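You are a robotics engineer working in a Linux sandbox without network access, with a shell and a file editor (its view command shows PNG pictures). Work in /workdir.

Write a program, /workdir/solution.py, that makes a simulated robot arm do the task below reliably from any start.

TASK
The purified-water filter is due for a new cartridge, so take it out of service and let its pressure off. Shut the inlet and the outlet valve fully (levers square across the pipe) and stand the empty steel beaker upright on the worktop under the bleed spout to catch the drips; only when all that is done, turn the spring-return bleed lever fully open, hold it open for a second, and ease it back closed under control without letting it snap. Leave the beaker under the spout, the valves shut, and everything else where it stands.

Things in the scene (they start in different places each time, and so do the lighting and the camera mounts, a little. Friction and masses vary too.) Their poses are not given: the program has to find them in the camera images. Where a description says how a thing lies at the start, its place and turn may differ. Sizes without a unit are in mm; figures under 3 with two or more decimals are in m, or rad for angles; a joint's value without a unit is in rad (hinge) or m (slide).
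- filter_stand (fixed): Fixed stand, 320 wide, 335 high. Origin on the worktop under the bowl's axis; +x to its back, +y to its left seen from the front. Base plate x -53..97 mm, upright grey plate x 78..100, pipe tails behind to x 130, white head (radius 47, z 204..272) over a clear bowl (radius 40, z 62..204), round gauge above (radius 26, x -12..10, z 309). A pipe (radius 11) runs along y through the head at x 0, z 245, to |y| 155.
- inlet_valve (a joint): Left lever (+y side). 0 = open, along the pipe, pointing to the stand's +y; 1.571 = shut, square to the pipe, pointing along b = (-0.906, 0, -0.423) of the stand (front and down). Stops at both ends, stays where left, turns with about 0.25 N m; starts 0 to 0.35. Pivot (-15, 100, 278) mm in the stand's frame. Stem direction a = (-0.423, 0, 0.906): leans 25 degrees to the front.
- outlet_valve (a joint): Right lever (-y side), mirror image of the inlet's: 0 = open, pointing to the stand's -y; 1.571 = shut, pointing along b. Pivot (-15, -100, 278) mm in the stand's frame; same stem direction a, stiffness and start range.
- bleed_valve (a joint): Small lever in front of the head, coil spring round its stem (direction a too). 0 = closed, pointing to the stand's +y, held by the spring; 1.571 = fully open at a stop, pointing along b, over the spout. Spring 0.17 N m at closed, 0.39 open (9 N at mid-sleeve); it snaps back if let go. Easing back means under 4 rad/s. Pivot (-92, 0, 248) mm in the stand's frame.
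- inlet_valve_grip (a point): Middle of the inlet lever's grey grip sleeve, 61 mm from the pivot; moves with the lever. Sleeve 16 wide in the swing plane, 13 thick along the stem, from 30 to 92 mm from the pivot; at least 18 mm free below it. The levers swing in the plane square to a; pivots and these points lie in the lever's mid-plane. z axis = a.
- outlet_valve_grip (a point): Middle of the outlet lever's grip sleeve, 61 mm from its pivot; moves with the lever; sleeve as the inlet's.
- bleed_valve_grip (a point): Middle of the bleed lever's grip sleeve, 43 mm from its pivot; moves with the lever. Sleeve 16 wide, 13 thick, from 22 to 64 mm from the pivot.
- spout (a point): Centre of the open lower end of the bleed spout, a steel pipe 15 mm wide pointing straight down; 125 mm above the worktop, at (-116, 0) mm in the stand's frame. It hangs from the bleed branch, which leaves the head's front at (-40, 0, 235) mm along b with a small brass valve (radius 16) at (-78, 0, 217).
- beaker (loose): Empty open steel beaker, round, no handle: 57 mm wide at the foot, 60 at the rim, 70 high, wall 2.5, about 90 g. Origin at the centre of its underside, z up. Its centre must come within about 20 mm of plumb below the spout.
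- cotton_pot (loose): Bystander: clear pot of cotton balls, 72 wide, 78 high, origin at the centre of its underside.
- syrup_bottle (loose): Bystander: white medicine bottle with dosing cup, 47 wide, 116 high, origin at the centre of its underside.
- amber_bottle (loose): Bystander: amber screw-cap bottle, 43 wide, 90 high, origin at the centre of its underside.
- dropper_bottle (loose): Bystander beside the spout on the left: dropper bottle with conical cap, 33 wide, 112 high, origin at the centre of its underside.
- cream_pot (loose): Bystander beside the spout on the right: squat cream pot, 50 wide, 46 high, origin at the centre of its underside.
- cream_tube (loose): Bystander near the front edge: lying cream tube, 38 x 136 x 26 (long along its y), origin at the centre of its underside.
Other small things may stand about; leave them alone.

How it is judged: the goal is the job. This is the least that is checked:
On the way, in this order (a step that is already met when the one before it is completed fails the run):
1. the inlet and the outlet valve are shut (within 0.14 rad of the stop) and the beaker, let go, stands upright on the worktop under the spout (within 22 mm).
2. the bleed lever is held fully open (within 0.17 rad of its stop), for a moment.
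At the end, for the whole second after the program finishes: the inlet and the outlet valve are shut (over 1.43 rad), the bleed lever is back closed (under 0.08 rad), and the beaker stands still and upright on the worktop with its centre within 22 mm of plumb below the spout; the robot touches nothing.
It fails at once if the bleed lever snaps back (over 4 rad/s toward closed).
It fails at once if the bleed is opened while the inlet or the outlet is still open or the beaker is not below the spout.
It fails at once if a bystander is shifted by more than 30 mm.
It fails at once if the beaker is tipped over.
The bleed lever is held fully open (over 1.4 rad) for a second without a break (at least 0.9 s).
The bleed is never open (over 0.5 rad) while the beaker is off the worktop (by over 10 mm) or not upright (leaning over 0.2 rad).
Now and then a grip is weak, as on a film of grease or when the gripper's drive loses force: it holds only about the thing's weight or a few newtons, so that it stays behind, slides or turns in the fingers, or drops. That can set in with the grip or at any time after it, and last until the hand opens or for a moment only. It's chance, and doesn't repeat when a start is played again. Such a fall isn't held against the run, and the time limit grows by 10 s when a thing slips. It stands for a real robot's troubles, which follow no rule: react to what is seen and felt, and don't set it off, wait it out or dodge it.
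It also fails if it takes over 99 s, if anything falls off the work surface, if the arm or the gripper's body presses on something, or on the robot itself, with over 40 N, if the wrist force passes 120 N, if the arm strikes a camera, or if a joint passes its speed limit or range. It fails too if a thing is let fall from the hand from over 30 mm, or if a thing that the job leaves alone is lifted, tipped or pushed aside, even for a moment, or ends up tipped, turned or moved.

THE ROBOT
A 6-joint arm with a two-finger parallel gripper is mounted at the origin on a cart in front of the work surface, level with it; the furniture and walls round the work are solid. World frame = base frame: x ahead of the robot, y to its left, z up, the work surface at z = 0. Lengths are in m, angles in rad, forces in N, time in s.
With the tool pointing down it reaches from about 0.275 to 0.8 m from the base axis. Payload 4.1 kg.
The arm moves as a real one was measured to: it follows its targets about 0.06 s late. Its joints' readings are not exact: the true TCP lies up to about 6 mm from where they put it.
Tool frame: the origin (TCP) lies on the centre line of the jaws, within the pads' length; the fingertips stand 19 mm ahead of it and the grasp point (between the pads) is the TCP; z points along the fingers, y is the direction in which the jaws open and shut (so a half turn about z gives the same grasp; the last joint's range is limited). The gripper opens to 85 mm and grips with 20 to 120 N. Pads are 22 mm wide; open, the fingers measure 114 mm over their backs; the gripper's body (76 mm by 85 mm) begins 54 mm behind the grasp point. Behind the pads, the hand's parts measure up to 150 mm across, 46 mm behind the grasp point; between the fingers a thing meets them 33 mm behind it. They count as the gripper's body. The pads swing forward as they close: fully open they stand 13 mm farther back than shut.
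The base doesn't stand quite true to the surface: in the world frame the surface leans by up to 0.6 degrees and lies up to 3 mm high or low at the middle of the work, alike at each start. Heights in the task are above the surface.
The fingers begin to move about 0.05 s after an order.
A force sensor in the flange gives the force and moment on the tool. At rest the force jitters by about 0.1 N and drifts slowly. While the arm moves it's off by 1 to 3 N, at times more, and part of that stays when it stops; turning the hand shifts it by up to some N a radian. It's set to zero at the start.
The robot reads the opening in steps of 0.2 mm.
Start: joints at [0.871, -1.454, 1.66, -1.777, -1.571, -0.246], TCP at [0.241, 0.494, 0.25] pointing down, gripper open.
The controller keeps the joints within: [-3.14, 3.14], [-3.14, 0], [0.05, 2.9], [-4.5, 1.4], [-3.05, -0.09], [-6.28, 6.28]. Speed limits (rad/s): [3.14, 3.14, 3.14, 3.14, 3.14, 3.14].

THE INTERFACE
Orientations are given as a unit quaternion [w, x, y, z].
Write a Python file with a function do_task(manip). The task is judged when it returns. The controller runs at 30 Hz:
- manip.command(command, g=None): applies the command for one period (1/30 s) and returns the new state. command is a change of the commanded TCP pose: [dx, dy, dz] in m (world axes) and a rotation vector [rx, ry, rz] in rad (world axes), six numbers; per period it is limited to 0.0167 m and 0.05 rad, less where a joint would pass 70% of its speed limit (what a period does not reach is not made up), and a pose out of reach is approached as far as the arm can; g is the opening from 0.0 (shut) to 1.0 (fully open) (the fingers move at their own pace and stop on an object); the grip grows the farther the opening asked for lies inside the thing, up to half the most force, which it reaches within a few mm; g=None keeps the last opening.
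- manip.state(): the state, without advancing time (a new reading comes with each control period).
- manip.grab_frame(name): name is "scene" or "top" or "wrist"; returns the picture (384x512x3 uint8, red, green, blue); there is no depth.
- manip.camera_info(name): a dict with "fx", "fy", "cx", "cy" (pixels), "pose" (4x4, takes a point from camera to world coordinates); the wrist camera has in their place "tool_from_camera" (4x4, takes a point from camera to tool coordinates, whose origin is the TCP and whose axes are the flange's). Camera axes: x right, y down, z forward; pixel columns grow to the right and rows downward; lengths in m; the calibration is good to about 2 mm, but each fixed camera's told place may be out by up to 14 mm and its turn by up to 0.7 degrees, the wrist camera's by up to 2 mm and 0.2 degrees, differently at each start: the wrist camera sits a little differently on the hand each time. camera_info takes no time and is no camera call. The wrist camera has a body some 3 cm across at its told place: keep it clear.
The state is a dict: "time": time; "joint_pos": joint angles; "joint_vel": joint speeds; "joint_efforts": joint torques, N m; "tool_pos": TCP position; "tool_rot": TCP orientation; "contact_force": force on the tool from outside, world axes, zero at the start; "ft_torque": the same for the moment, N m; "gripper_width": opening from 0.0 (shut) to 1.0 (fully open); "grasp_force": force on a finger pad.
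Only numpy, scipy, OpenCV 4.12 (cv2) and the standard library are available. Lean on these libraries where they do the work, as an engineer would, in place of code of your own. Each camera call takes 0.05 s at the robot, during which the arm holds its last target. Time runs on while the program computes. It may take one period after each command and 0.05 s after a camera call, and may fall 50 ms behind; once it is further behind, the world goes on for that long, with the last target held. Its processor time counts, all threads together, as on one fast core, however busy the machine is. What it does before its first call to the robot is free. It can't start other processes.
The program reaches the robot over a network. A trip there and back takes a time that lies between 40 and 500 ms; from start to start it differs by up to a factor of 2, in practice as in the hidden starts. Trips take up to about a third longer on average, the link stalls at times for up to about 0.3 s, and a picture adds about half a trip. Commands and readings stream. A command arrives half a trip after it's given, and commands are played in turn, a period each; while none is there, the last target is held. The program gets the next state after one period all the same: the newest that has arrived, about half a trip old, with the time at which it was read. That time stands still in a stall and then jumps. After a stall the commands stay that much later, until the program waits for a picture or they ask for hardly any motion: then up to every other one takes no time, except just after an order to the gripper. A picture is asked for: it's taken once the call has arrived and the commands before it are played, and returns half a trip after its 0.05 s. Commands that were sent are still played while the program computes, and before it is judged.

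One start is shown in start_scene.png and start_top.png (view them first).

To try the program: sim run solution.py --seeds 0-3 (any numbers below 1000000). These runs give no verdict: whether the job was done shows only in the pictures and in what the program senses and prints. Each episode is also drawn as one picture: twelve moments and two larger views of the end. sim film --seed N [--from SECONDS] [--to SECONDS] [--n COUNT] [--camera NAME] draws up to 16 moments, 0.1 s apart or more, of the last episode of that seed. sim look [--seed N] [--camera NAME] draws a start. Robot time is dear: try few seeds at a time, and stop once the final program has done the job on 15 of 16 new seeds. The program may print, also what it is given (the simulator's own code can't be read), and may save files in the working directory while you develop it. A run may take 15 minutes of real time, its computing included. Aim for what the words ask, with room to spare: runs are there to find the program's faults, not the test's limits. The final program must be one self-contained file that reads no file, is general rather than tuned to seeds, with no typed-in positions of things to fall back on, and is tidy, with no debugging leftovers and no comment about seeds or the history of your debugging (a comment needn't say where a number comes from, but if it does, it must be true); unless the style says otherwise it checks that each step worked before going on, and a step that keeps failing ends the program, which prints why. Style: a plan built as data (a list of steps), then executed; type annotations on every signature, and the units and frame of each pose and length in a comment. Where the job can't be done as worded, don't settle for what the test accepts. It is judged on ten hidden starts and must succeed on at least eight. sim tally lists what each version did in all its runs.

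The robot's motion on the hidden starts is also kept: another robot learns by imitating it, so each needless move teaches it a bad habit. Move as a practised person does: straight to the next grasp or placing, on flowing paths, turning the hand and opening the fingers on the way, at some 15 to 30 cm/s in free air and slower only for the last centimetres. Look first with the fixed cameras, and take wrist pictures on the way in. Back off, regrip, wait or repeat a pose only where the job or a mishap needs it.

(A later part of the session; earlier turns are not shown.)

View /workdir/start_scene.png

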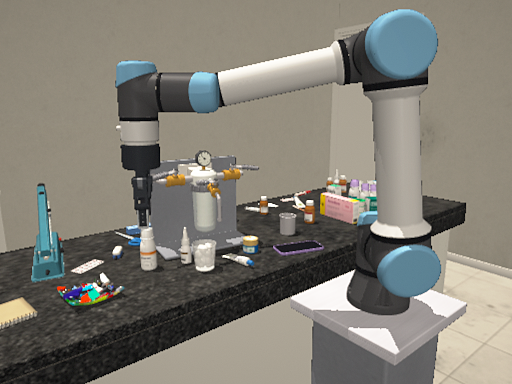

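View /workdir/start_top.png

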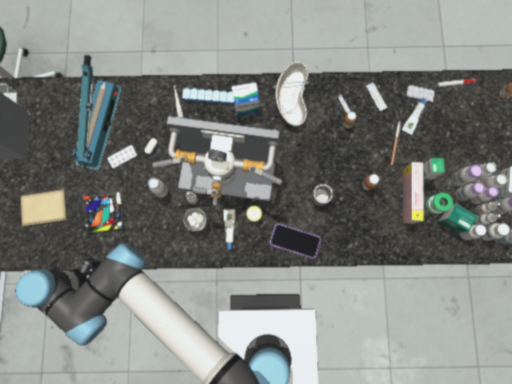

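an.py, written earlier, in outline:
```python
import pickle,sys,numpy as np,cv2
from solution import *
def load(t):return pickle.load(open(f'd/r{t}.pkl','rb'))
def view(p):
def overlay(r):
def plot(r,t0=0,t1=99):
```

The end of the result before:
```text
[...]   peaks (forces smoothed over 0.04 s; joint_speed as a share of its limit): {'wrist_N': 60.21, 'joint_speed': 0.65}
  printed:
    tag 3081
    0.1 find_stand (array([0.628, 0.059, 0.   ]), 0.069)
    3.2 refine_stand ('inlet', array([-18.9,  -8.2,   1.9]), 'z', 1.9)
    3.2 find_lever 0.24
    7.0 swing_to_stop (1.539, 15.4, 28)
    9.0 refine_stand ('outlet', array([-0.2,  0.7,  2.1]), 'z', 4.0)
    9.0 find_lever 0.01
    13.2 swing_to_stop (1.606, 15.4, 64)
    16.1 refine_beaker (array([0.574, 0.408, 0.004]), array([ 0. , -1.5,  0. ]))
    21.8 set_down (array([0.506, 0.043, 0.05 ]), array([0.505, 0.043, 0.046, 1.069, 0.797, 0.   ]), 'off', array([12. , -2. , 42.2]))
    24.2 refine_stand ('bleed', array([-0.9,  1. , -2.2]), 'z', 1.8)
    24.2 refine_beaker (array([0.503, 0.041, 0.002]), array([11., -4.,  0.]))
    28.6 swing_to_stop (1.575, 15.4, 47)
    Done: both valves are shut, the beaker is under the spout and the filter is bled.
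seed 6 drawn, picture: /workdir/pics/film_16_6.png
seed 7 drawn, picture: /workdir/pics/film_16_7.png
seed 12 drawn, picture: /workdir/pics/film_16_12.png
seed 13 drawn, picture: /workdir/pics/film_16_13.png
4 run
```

```bash
cd /workdir; python an.py v 99008 40882 3081; python an.py p 99008 40882 3081
```

View /workdir/m.png

View /workdir/m2.png

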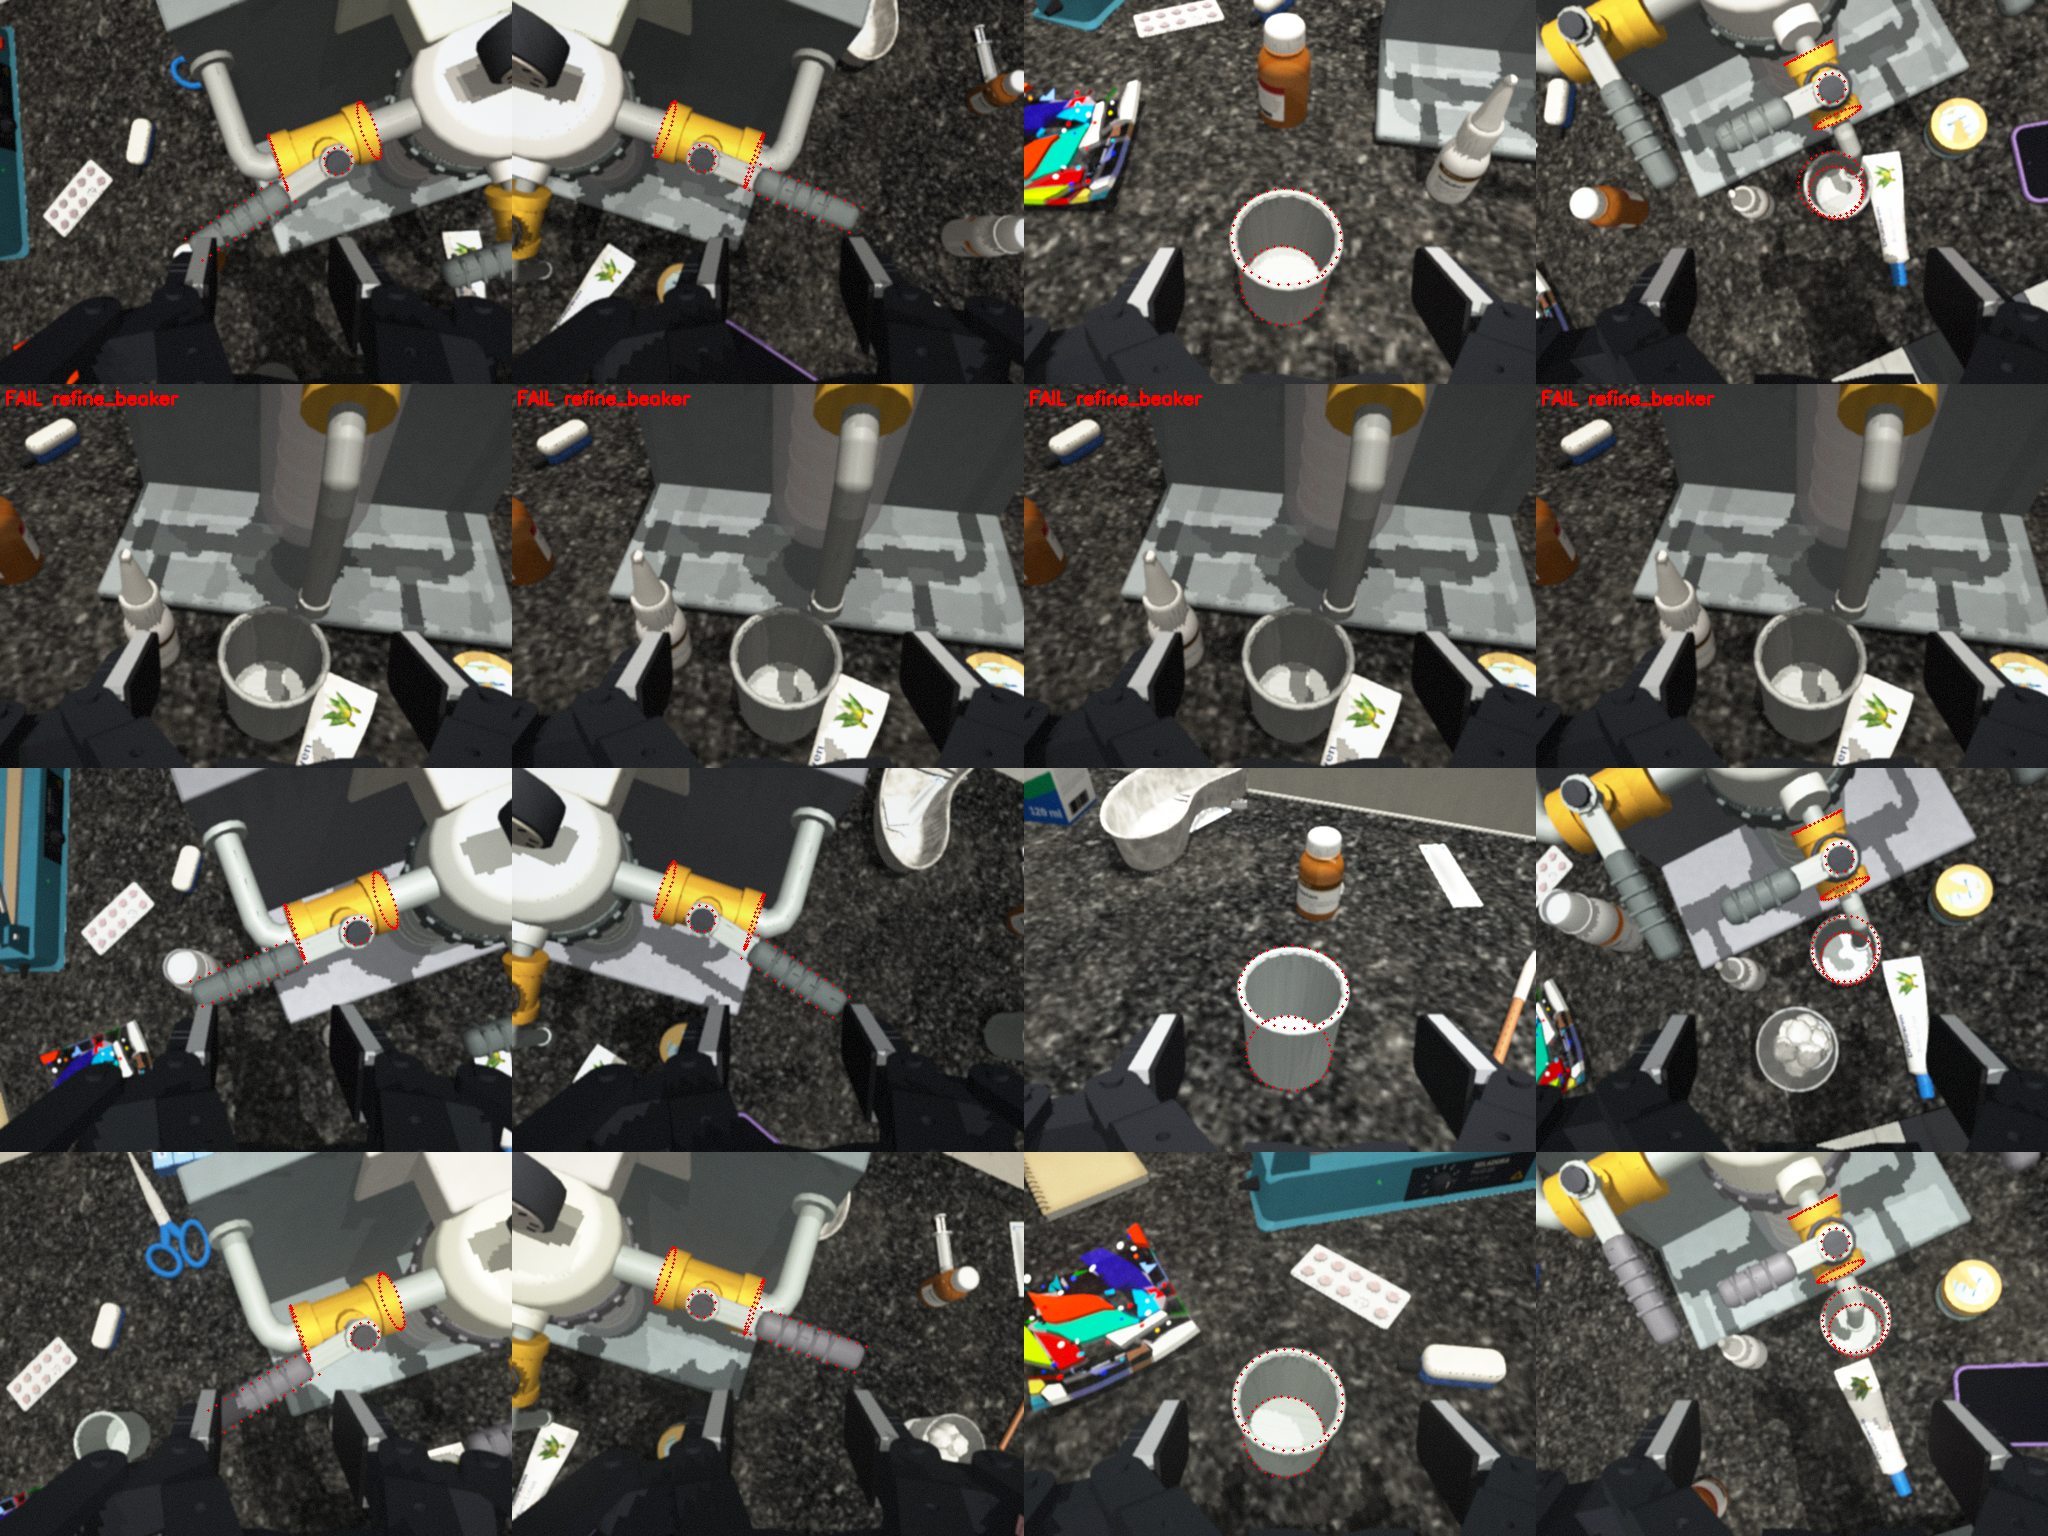

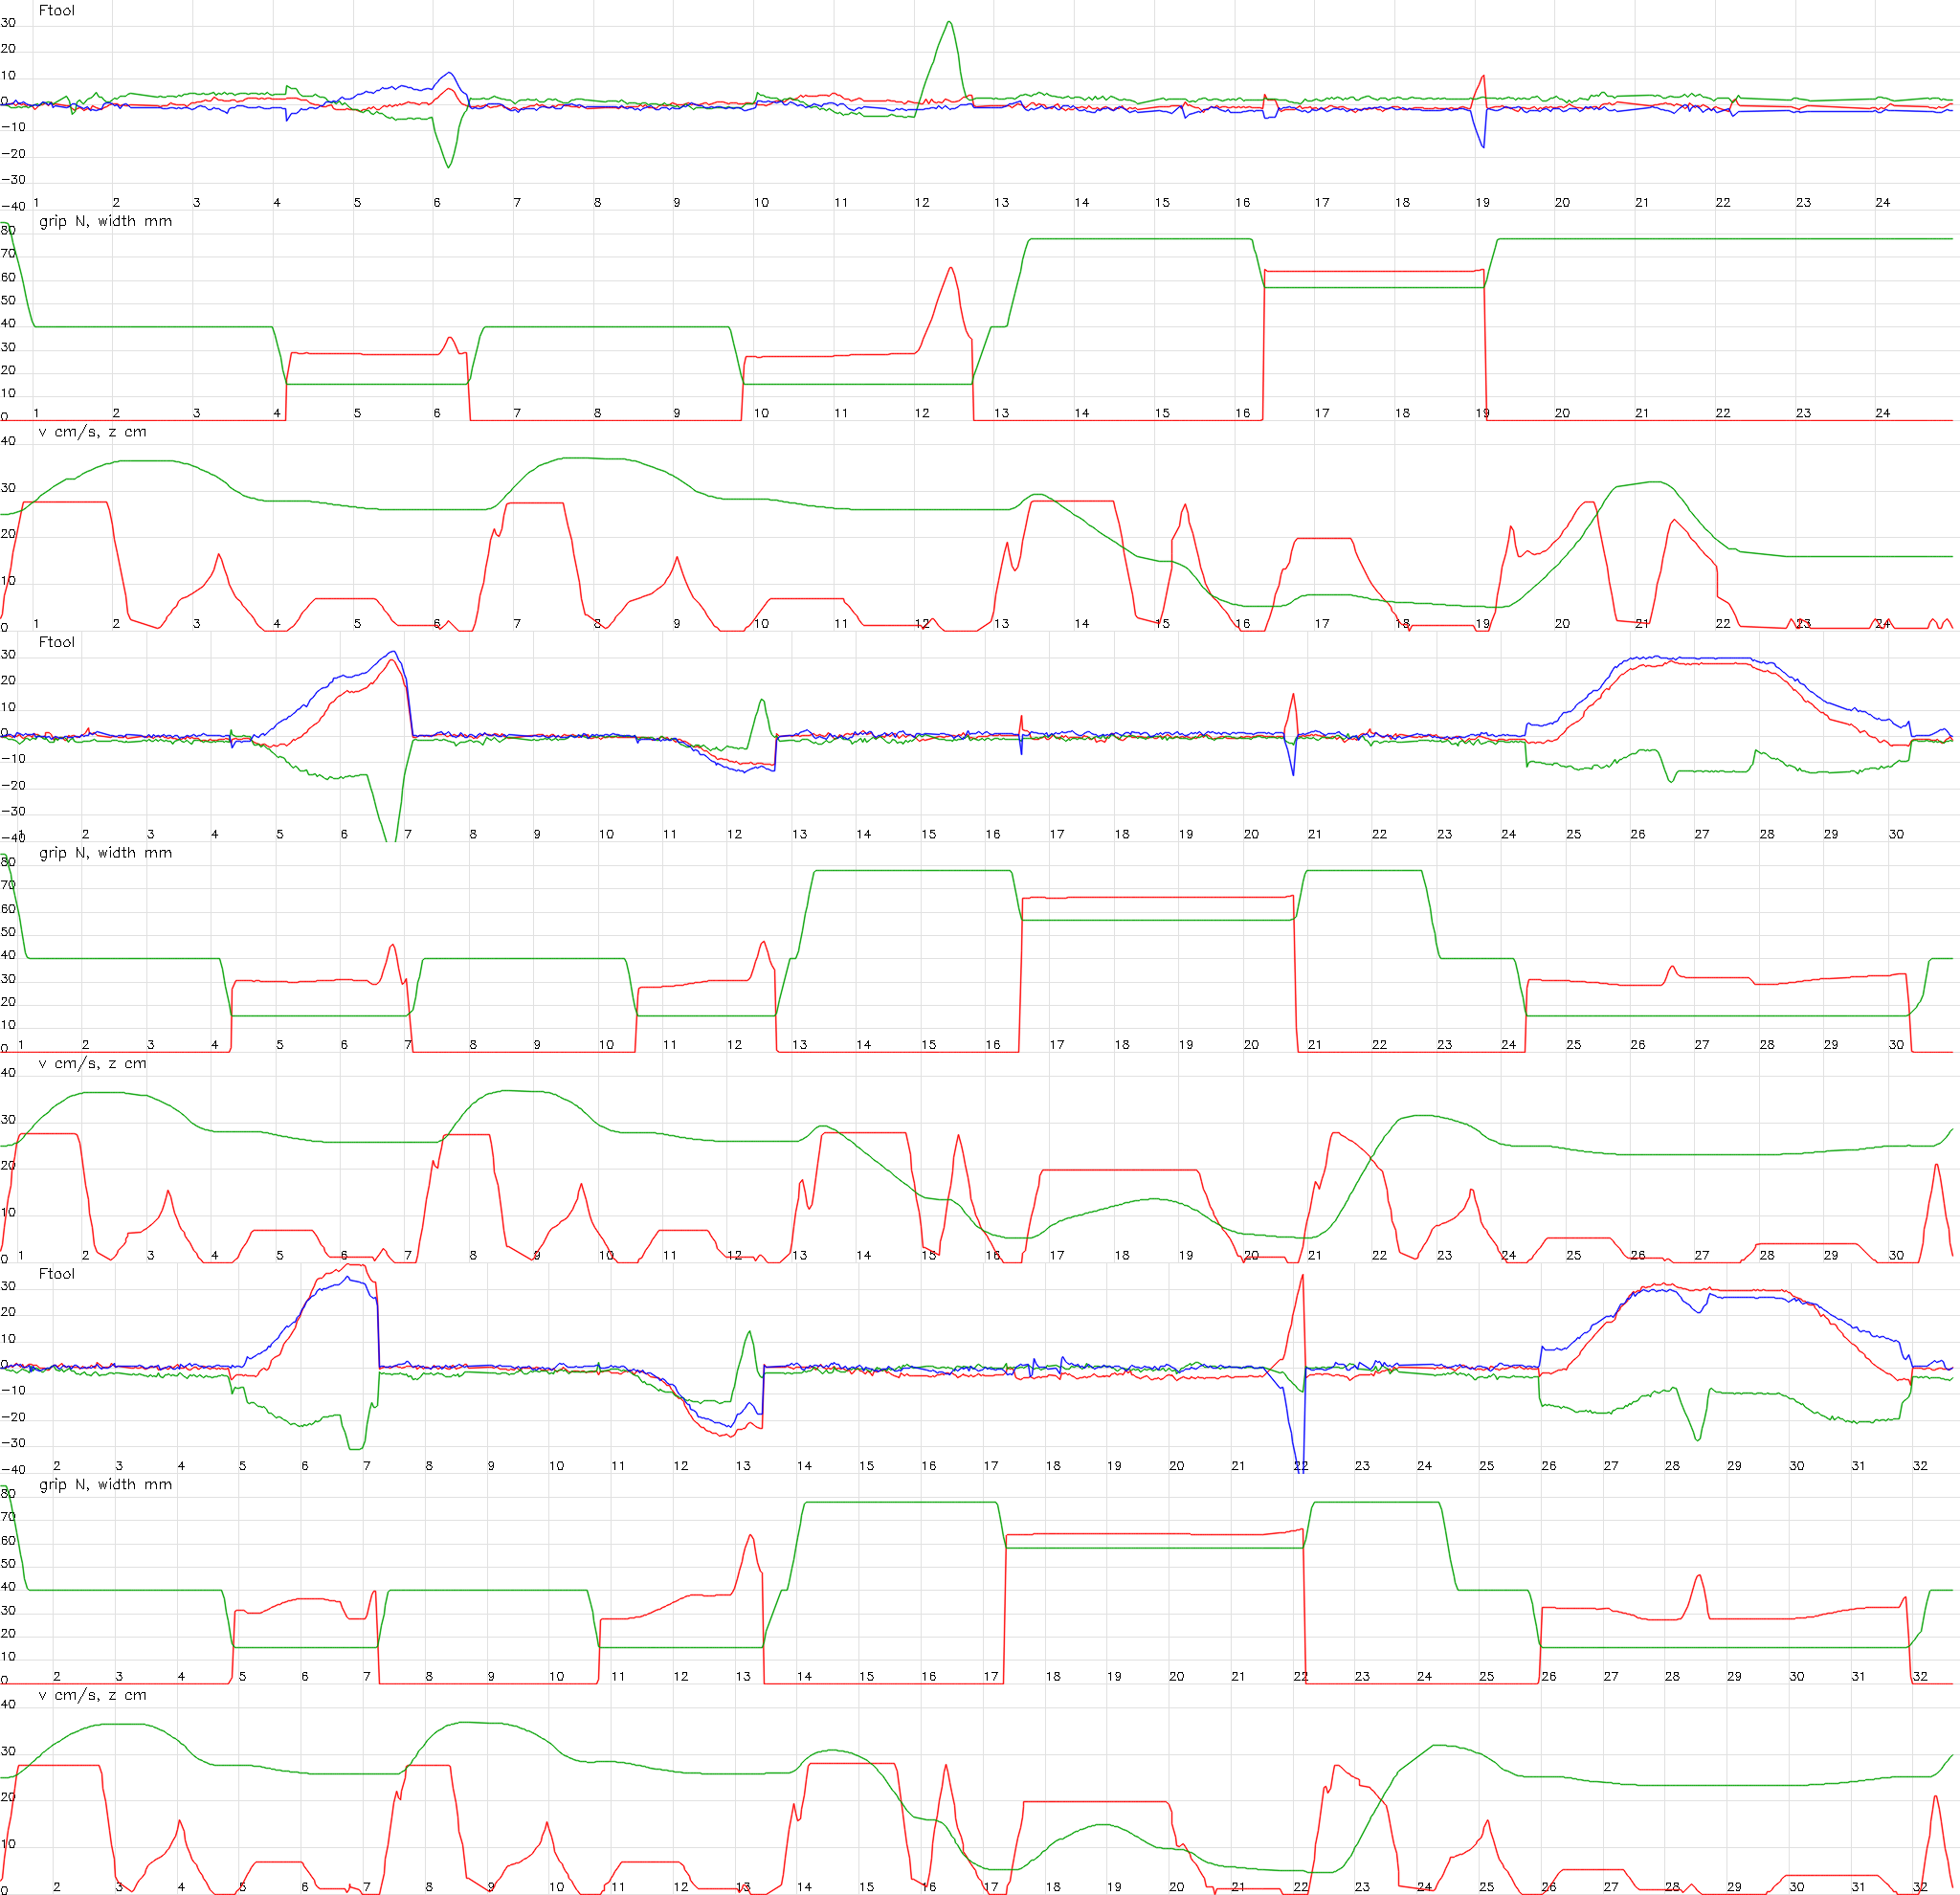

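```bash
cd /workdir; sim film --seed 13 --from 17.6 --to 23.6 --n 16 --camera wrist; python - <<'E'
from an import *
np.set_printoptions(precision=1,suppress=True,linewidth=200)
r=load(3081);p=r['pics'][0][3]['tool_pos'].copy()
for i,(c,g,s) in enumerate(r['log']):
    p=p+c[:3]
    if 20.4<s['time']<22.3 and i%2 or 29<s['time']<29.1 or 17.3<s['time']<18.3: print(round(s['time'],2),s['tool_pos']*1e3,(p-s['tool_pos'])*1e3,s['contact_force'],round(s['gripper_width']*85,1))
E
```

```text
picture: /workdir/pics/part_1_13.png
17.33 [574.1 408.5  52. ] [-0.   0.   0.1] [-0.7 -2.1 -1.2] 62.9
17.38 [574.2 408.6  52.4] [-0.1 -0.1 -0.3] [ 0.9 -2.8  0.1] 58.2
17.39 [574.2 408.6  52.5] [-0.2 -0.1  0.2] [-1.  -1.3  2.2] 58.2
17.43 [574.2 408.6  52.4] [-0.2 -0.2  1.1] [-0.5 -1.7  1.1] 58.2
17.47 [574.2 408.6  52.5] [-0.3 -0.4  2.9] [-0.7 -1.7  1.6] 58.2
17.5 [574.2 408.6  52.5] [-0.6 -1.   5.3] [-0.3 -1.6  0.2] 58.2
17.53 [574.1 408.5  52.6] [-1.  -1.9  8.3] [-1.1 -2.3 -2.9] 58.2
17.57 [574.  408.3  53.1] [-1.7 -3.4 11.4] [-0.7 -2.  -3.3] 58.2
17.6 [573.9 408.1  54.4] [-2.7 -5.5 14.1] [-0.6 -2.  -4.1] 58.2
17.63 [573.6 407.7  56.4] [-3.9 -8.1 16.4] [-0.5 -2.2 -3.6] 58.2
17.65 [573.3 407.3  57.7] [ -5.6 -11.5  19.8] [-0.6 -1.5 -3.3] 58.2
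17.65 [573.3 407.3  57.7] [ -7.7 -15.8  24.4] [-0.6 -1.5 -3.3] 58.2
17.73 [571.8 404.   65.4] [ -8.4 -17.   21. ] [ 0.5 -1.6 -3.6] 58.2
17.77 [570.4 401.1  70.2] [ -9.4 -18.7  20.3] [-1.  -4.7  0.1] 58.2
17.79 [570.  400.2  72.1] [-11.4 -22.5  22.3] [-1.5 -4.  -0.7] 58.2
17.82 [569.6 399.3  73.4] [-13.6 -26.5  24.8] [-0.6 -0.1 -5.5] 58.2
17.86 [567.8 396.   76.6] [-14.3 -28.1  25.2] [-0.4 -1.3 -3.8] 58.2
17.9 [565.3 391.1  81.9] [-14.4 -28.3  23.4] [-1.  -1.9 -2.6] 58.2
17.93 [563.  386.8  86.2] [-14.9 -28.9  22.5] [-1.8 -1.9 -2.8] 58.2
17.97 [560.8 382.1  90.5] [-15.3 -29.4  21.4] [-1.1 -1.7 -2.4] 58.2
18.0 [558.3 377.3  94.5] [-15.6 -29.8  20.5] [-1.  -2.  -2.6] 58.2
18.03 [555.8 372.5  98.3] [-15.9 -30.2  19.6] [-0.2 -2.6 -2. ] 58.2
18.06 [553.9 368.7 101.1] [-16.8 -31.8  19.7] [-0.2 -2.3 -1.6] 58.2
18.06 [553.9 368.7 101.1] [-19.7 -37.1  22.5] [-0.2 -2.3 -1.6] 58.2
18.06 [553.9 368.7 101.1] [-22.6 -42.4  25.1] [-0.2 -2.3 -1.6] 58.2
18.06 [553.9 368.7 101.1] [-25.6 -47.8  27.6] [-0.2 -2.3 -1.6] 58.2
18.18 [543.9 349.7 113.6] [-18.5 -34.1  17.6] [ 0.  -2.3 -2.2] 58.2
18.24 [540.4 343.1 117.5] [-18.1 -33.   15.8] [-2.  -4.3 -1.5] 58.2
18.27 [540.  342.1 118.2] [-20.7 -37.5  17.4] [ 1.3  0.8 -4. ] 58.2
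18.28 [539.4 341.1 118.7] [-23.3 -41.9  18.9] [ 1.2  1.2 -4.4] 58.2
20.47 [512.5  26.6  79.3] [ -4.5  12.3 -16. ] [ 0.8 -2.9 -2.4] 58.2
20.53 [512.   30.4  73.6] [ -5.2  10.3 -12.3] [ 0.  -2.  -3.3] 58.2
20.6 [510.6  33.9  69.1] [-4.5  7.9 -9. ] [-0.7 -2.2 -3.2] 58.2
20.66 [509.3  36.5  66. ] [-3.6  5.9 -6.6] [-0.5 -2.  -3.2] 58.2
20.73 [507.7  39.3  62.9] [-2.2  3.5 -3.8] [-0.7 -2.4 -2.8] 58.2
20.8 [506.5  41.   60.9] [-1.1  1.8 -2.6] [-1.2 -1.7 -3.4] 58.2
20.87 [505.9  42.   59.8] [-0.5  0.8 -2.4] [-0.6 -1.7 -2.7] 58.2
20.94 [505.5  42.6  59.1] [-0.1  0.1 -2.4] [-0.6 -1.7 -2.4] 58.2
21.0 [505.4  42.8  58.4] [ 0.1 -0.  -2.6] [-0.8 -2.3 -2.8] 58.2
21.07 [505.4  42.8  57.6] [ 0.1 -0.  -2.6] [-0.8 -1.9 -2.4] 58.2
21.13 [505.4  42.8  56.8] [ 0.  -0.  -2.6] [-0.7 -2.1 -2.5] 58.2
21.2 [505.4  42.8  56. ] [ 0.  -0.  -2.6] [-0.8 -1.9 -2.7] 58.2
21.26 [505.4  42.8  55.3] [ 0.  -0.  -2.7] [-0.4 -1.8 -2.9] 58.2
21.33 [505.4  42.7  54.4] [ 0.1  0.  -2.6] [-0.5 -1.6 -2.7] 58.2
21.4 [505.4  42.8  53.6] [ 0.1 -0.  -2.6] [-1.  -2.1 -2.2] 58.2
21.47 [505.4  42.8  52.8] [ 0.  -0.  -2.6] [-0.7 -1.7 -2.6] 58.2
21.51 [505.4  42.8  52.3] [ 0.  -0.  -2.9] [-0.7 -2.1 -2.6] 58.2
21.51 [505.4  42.8  52.3] [ 0.  -0.  -3.7] [-0.7 -2.1 -2.6] 58.2
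21.51 [505.4  42.8  52.3] [ 0.  -0.  -4.5] [-0.7 -2.1 -2.6] 58.2
21.51 [505.4  42.8  52.3] [ 0.  -0.  -5.3] [-0.7 -2.1 -2.6] 58.2
21.78 [505.8  42.8  50.3] [-0.3 -0.  -4. ] [-3.3 -2.   7.8] 58.2
21.87 [505.8  42.8  50.2] [-0.4 -0.  -4. ] [-3.9 -2.3 11.5] 58.2
21.93 [506.2  42.8  50.1] [-0.7 -0.1 -3.8] [-6.3 -2.7 23.7] 58.2
21.99 [506.5  42.8  49.9] [-1.1 -0.1 -3.7] [-8.2 -2.7 33.7] 58.2
22.07 [507.   42.9  49.7] [-1.6 -0.1 -3.5] [-10.6  -2.9  45.8] 58.2
22.12 [507.3  42.9  49.6] [-1.9 -0.2 -3.3] [-12.3  -3.5  55.4] 58.2
22.2 [507.   42.7  48.5] [-1.5  0.1 -2.3] [-0.7 -2.6 -2.7] 61.6
22.27 [505.6  42.7  46.6] [-0.4 -0.3  0.1] [-0.9 -1.7 -1.7] 70.9
29.02 [476.   44.4 233.2] [-1.1 -0.9 -0.7] [ 37.5  12.5 -12. ] 15.4
29.06 [476.   44.4 233.2] [-1.1 -0.9 -0.7] [ 37.3  12.4 -12. ] 15.4
29.09 [476.   44.5 233.2] [-1.1 -0.9 -0.7] [ 37.6  12.5 -11.9] 15.4
```

View /workdir/pics/part_1_13.png

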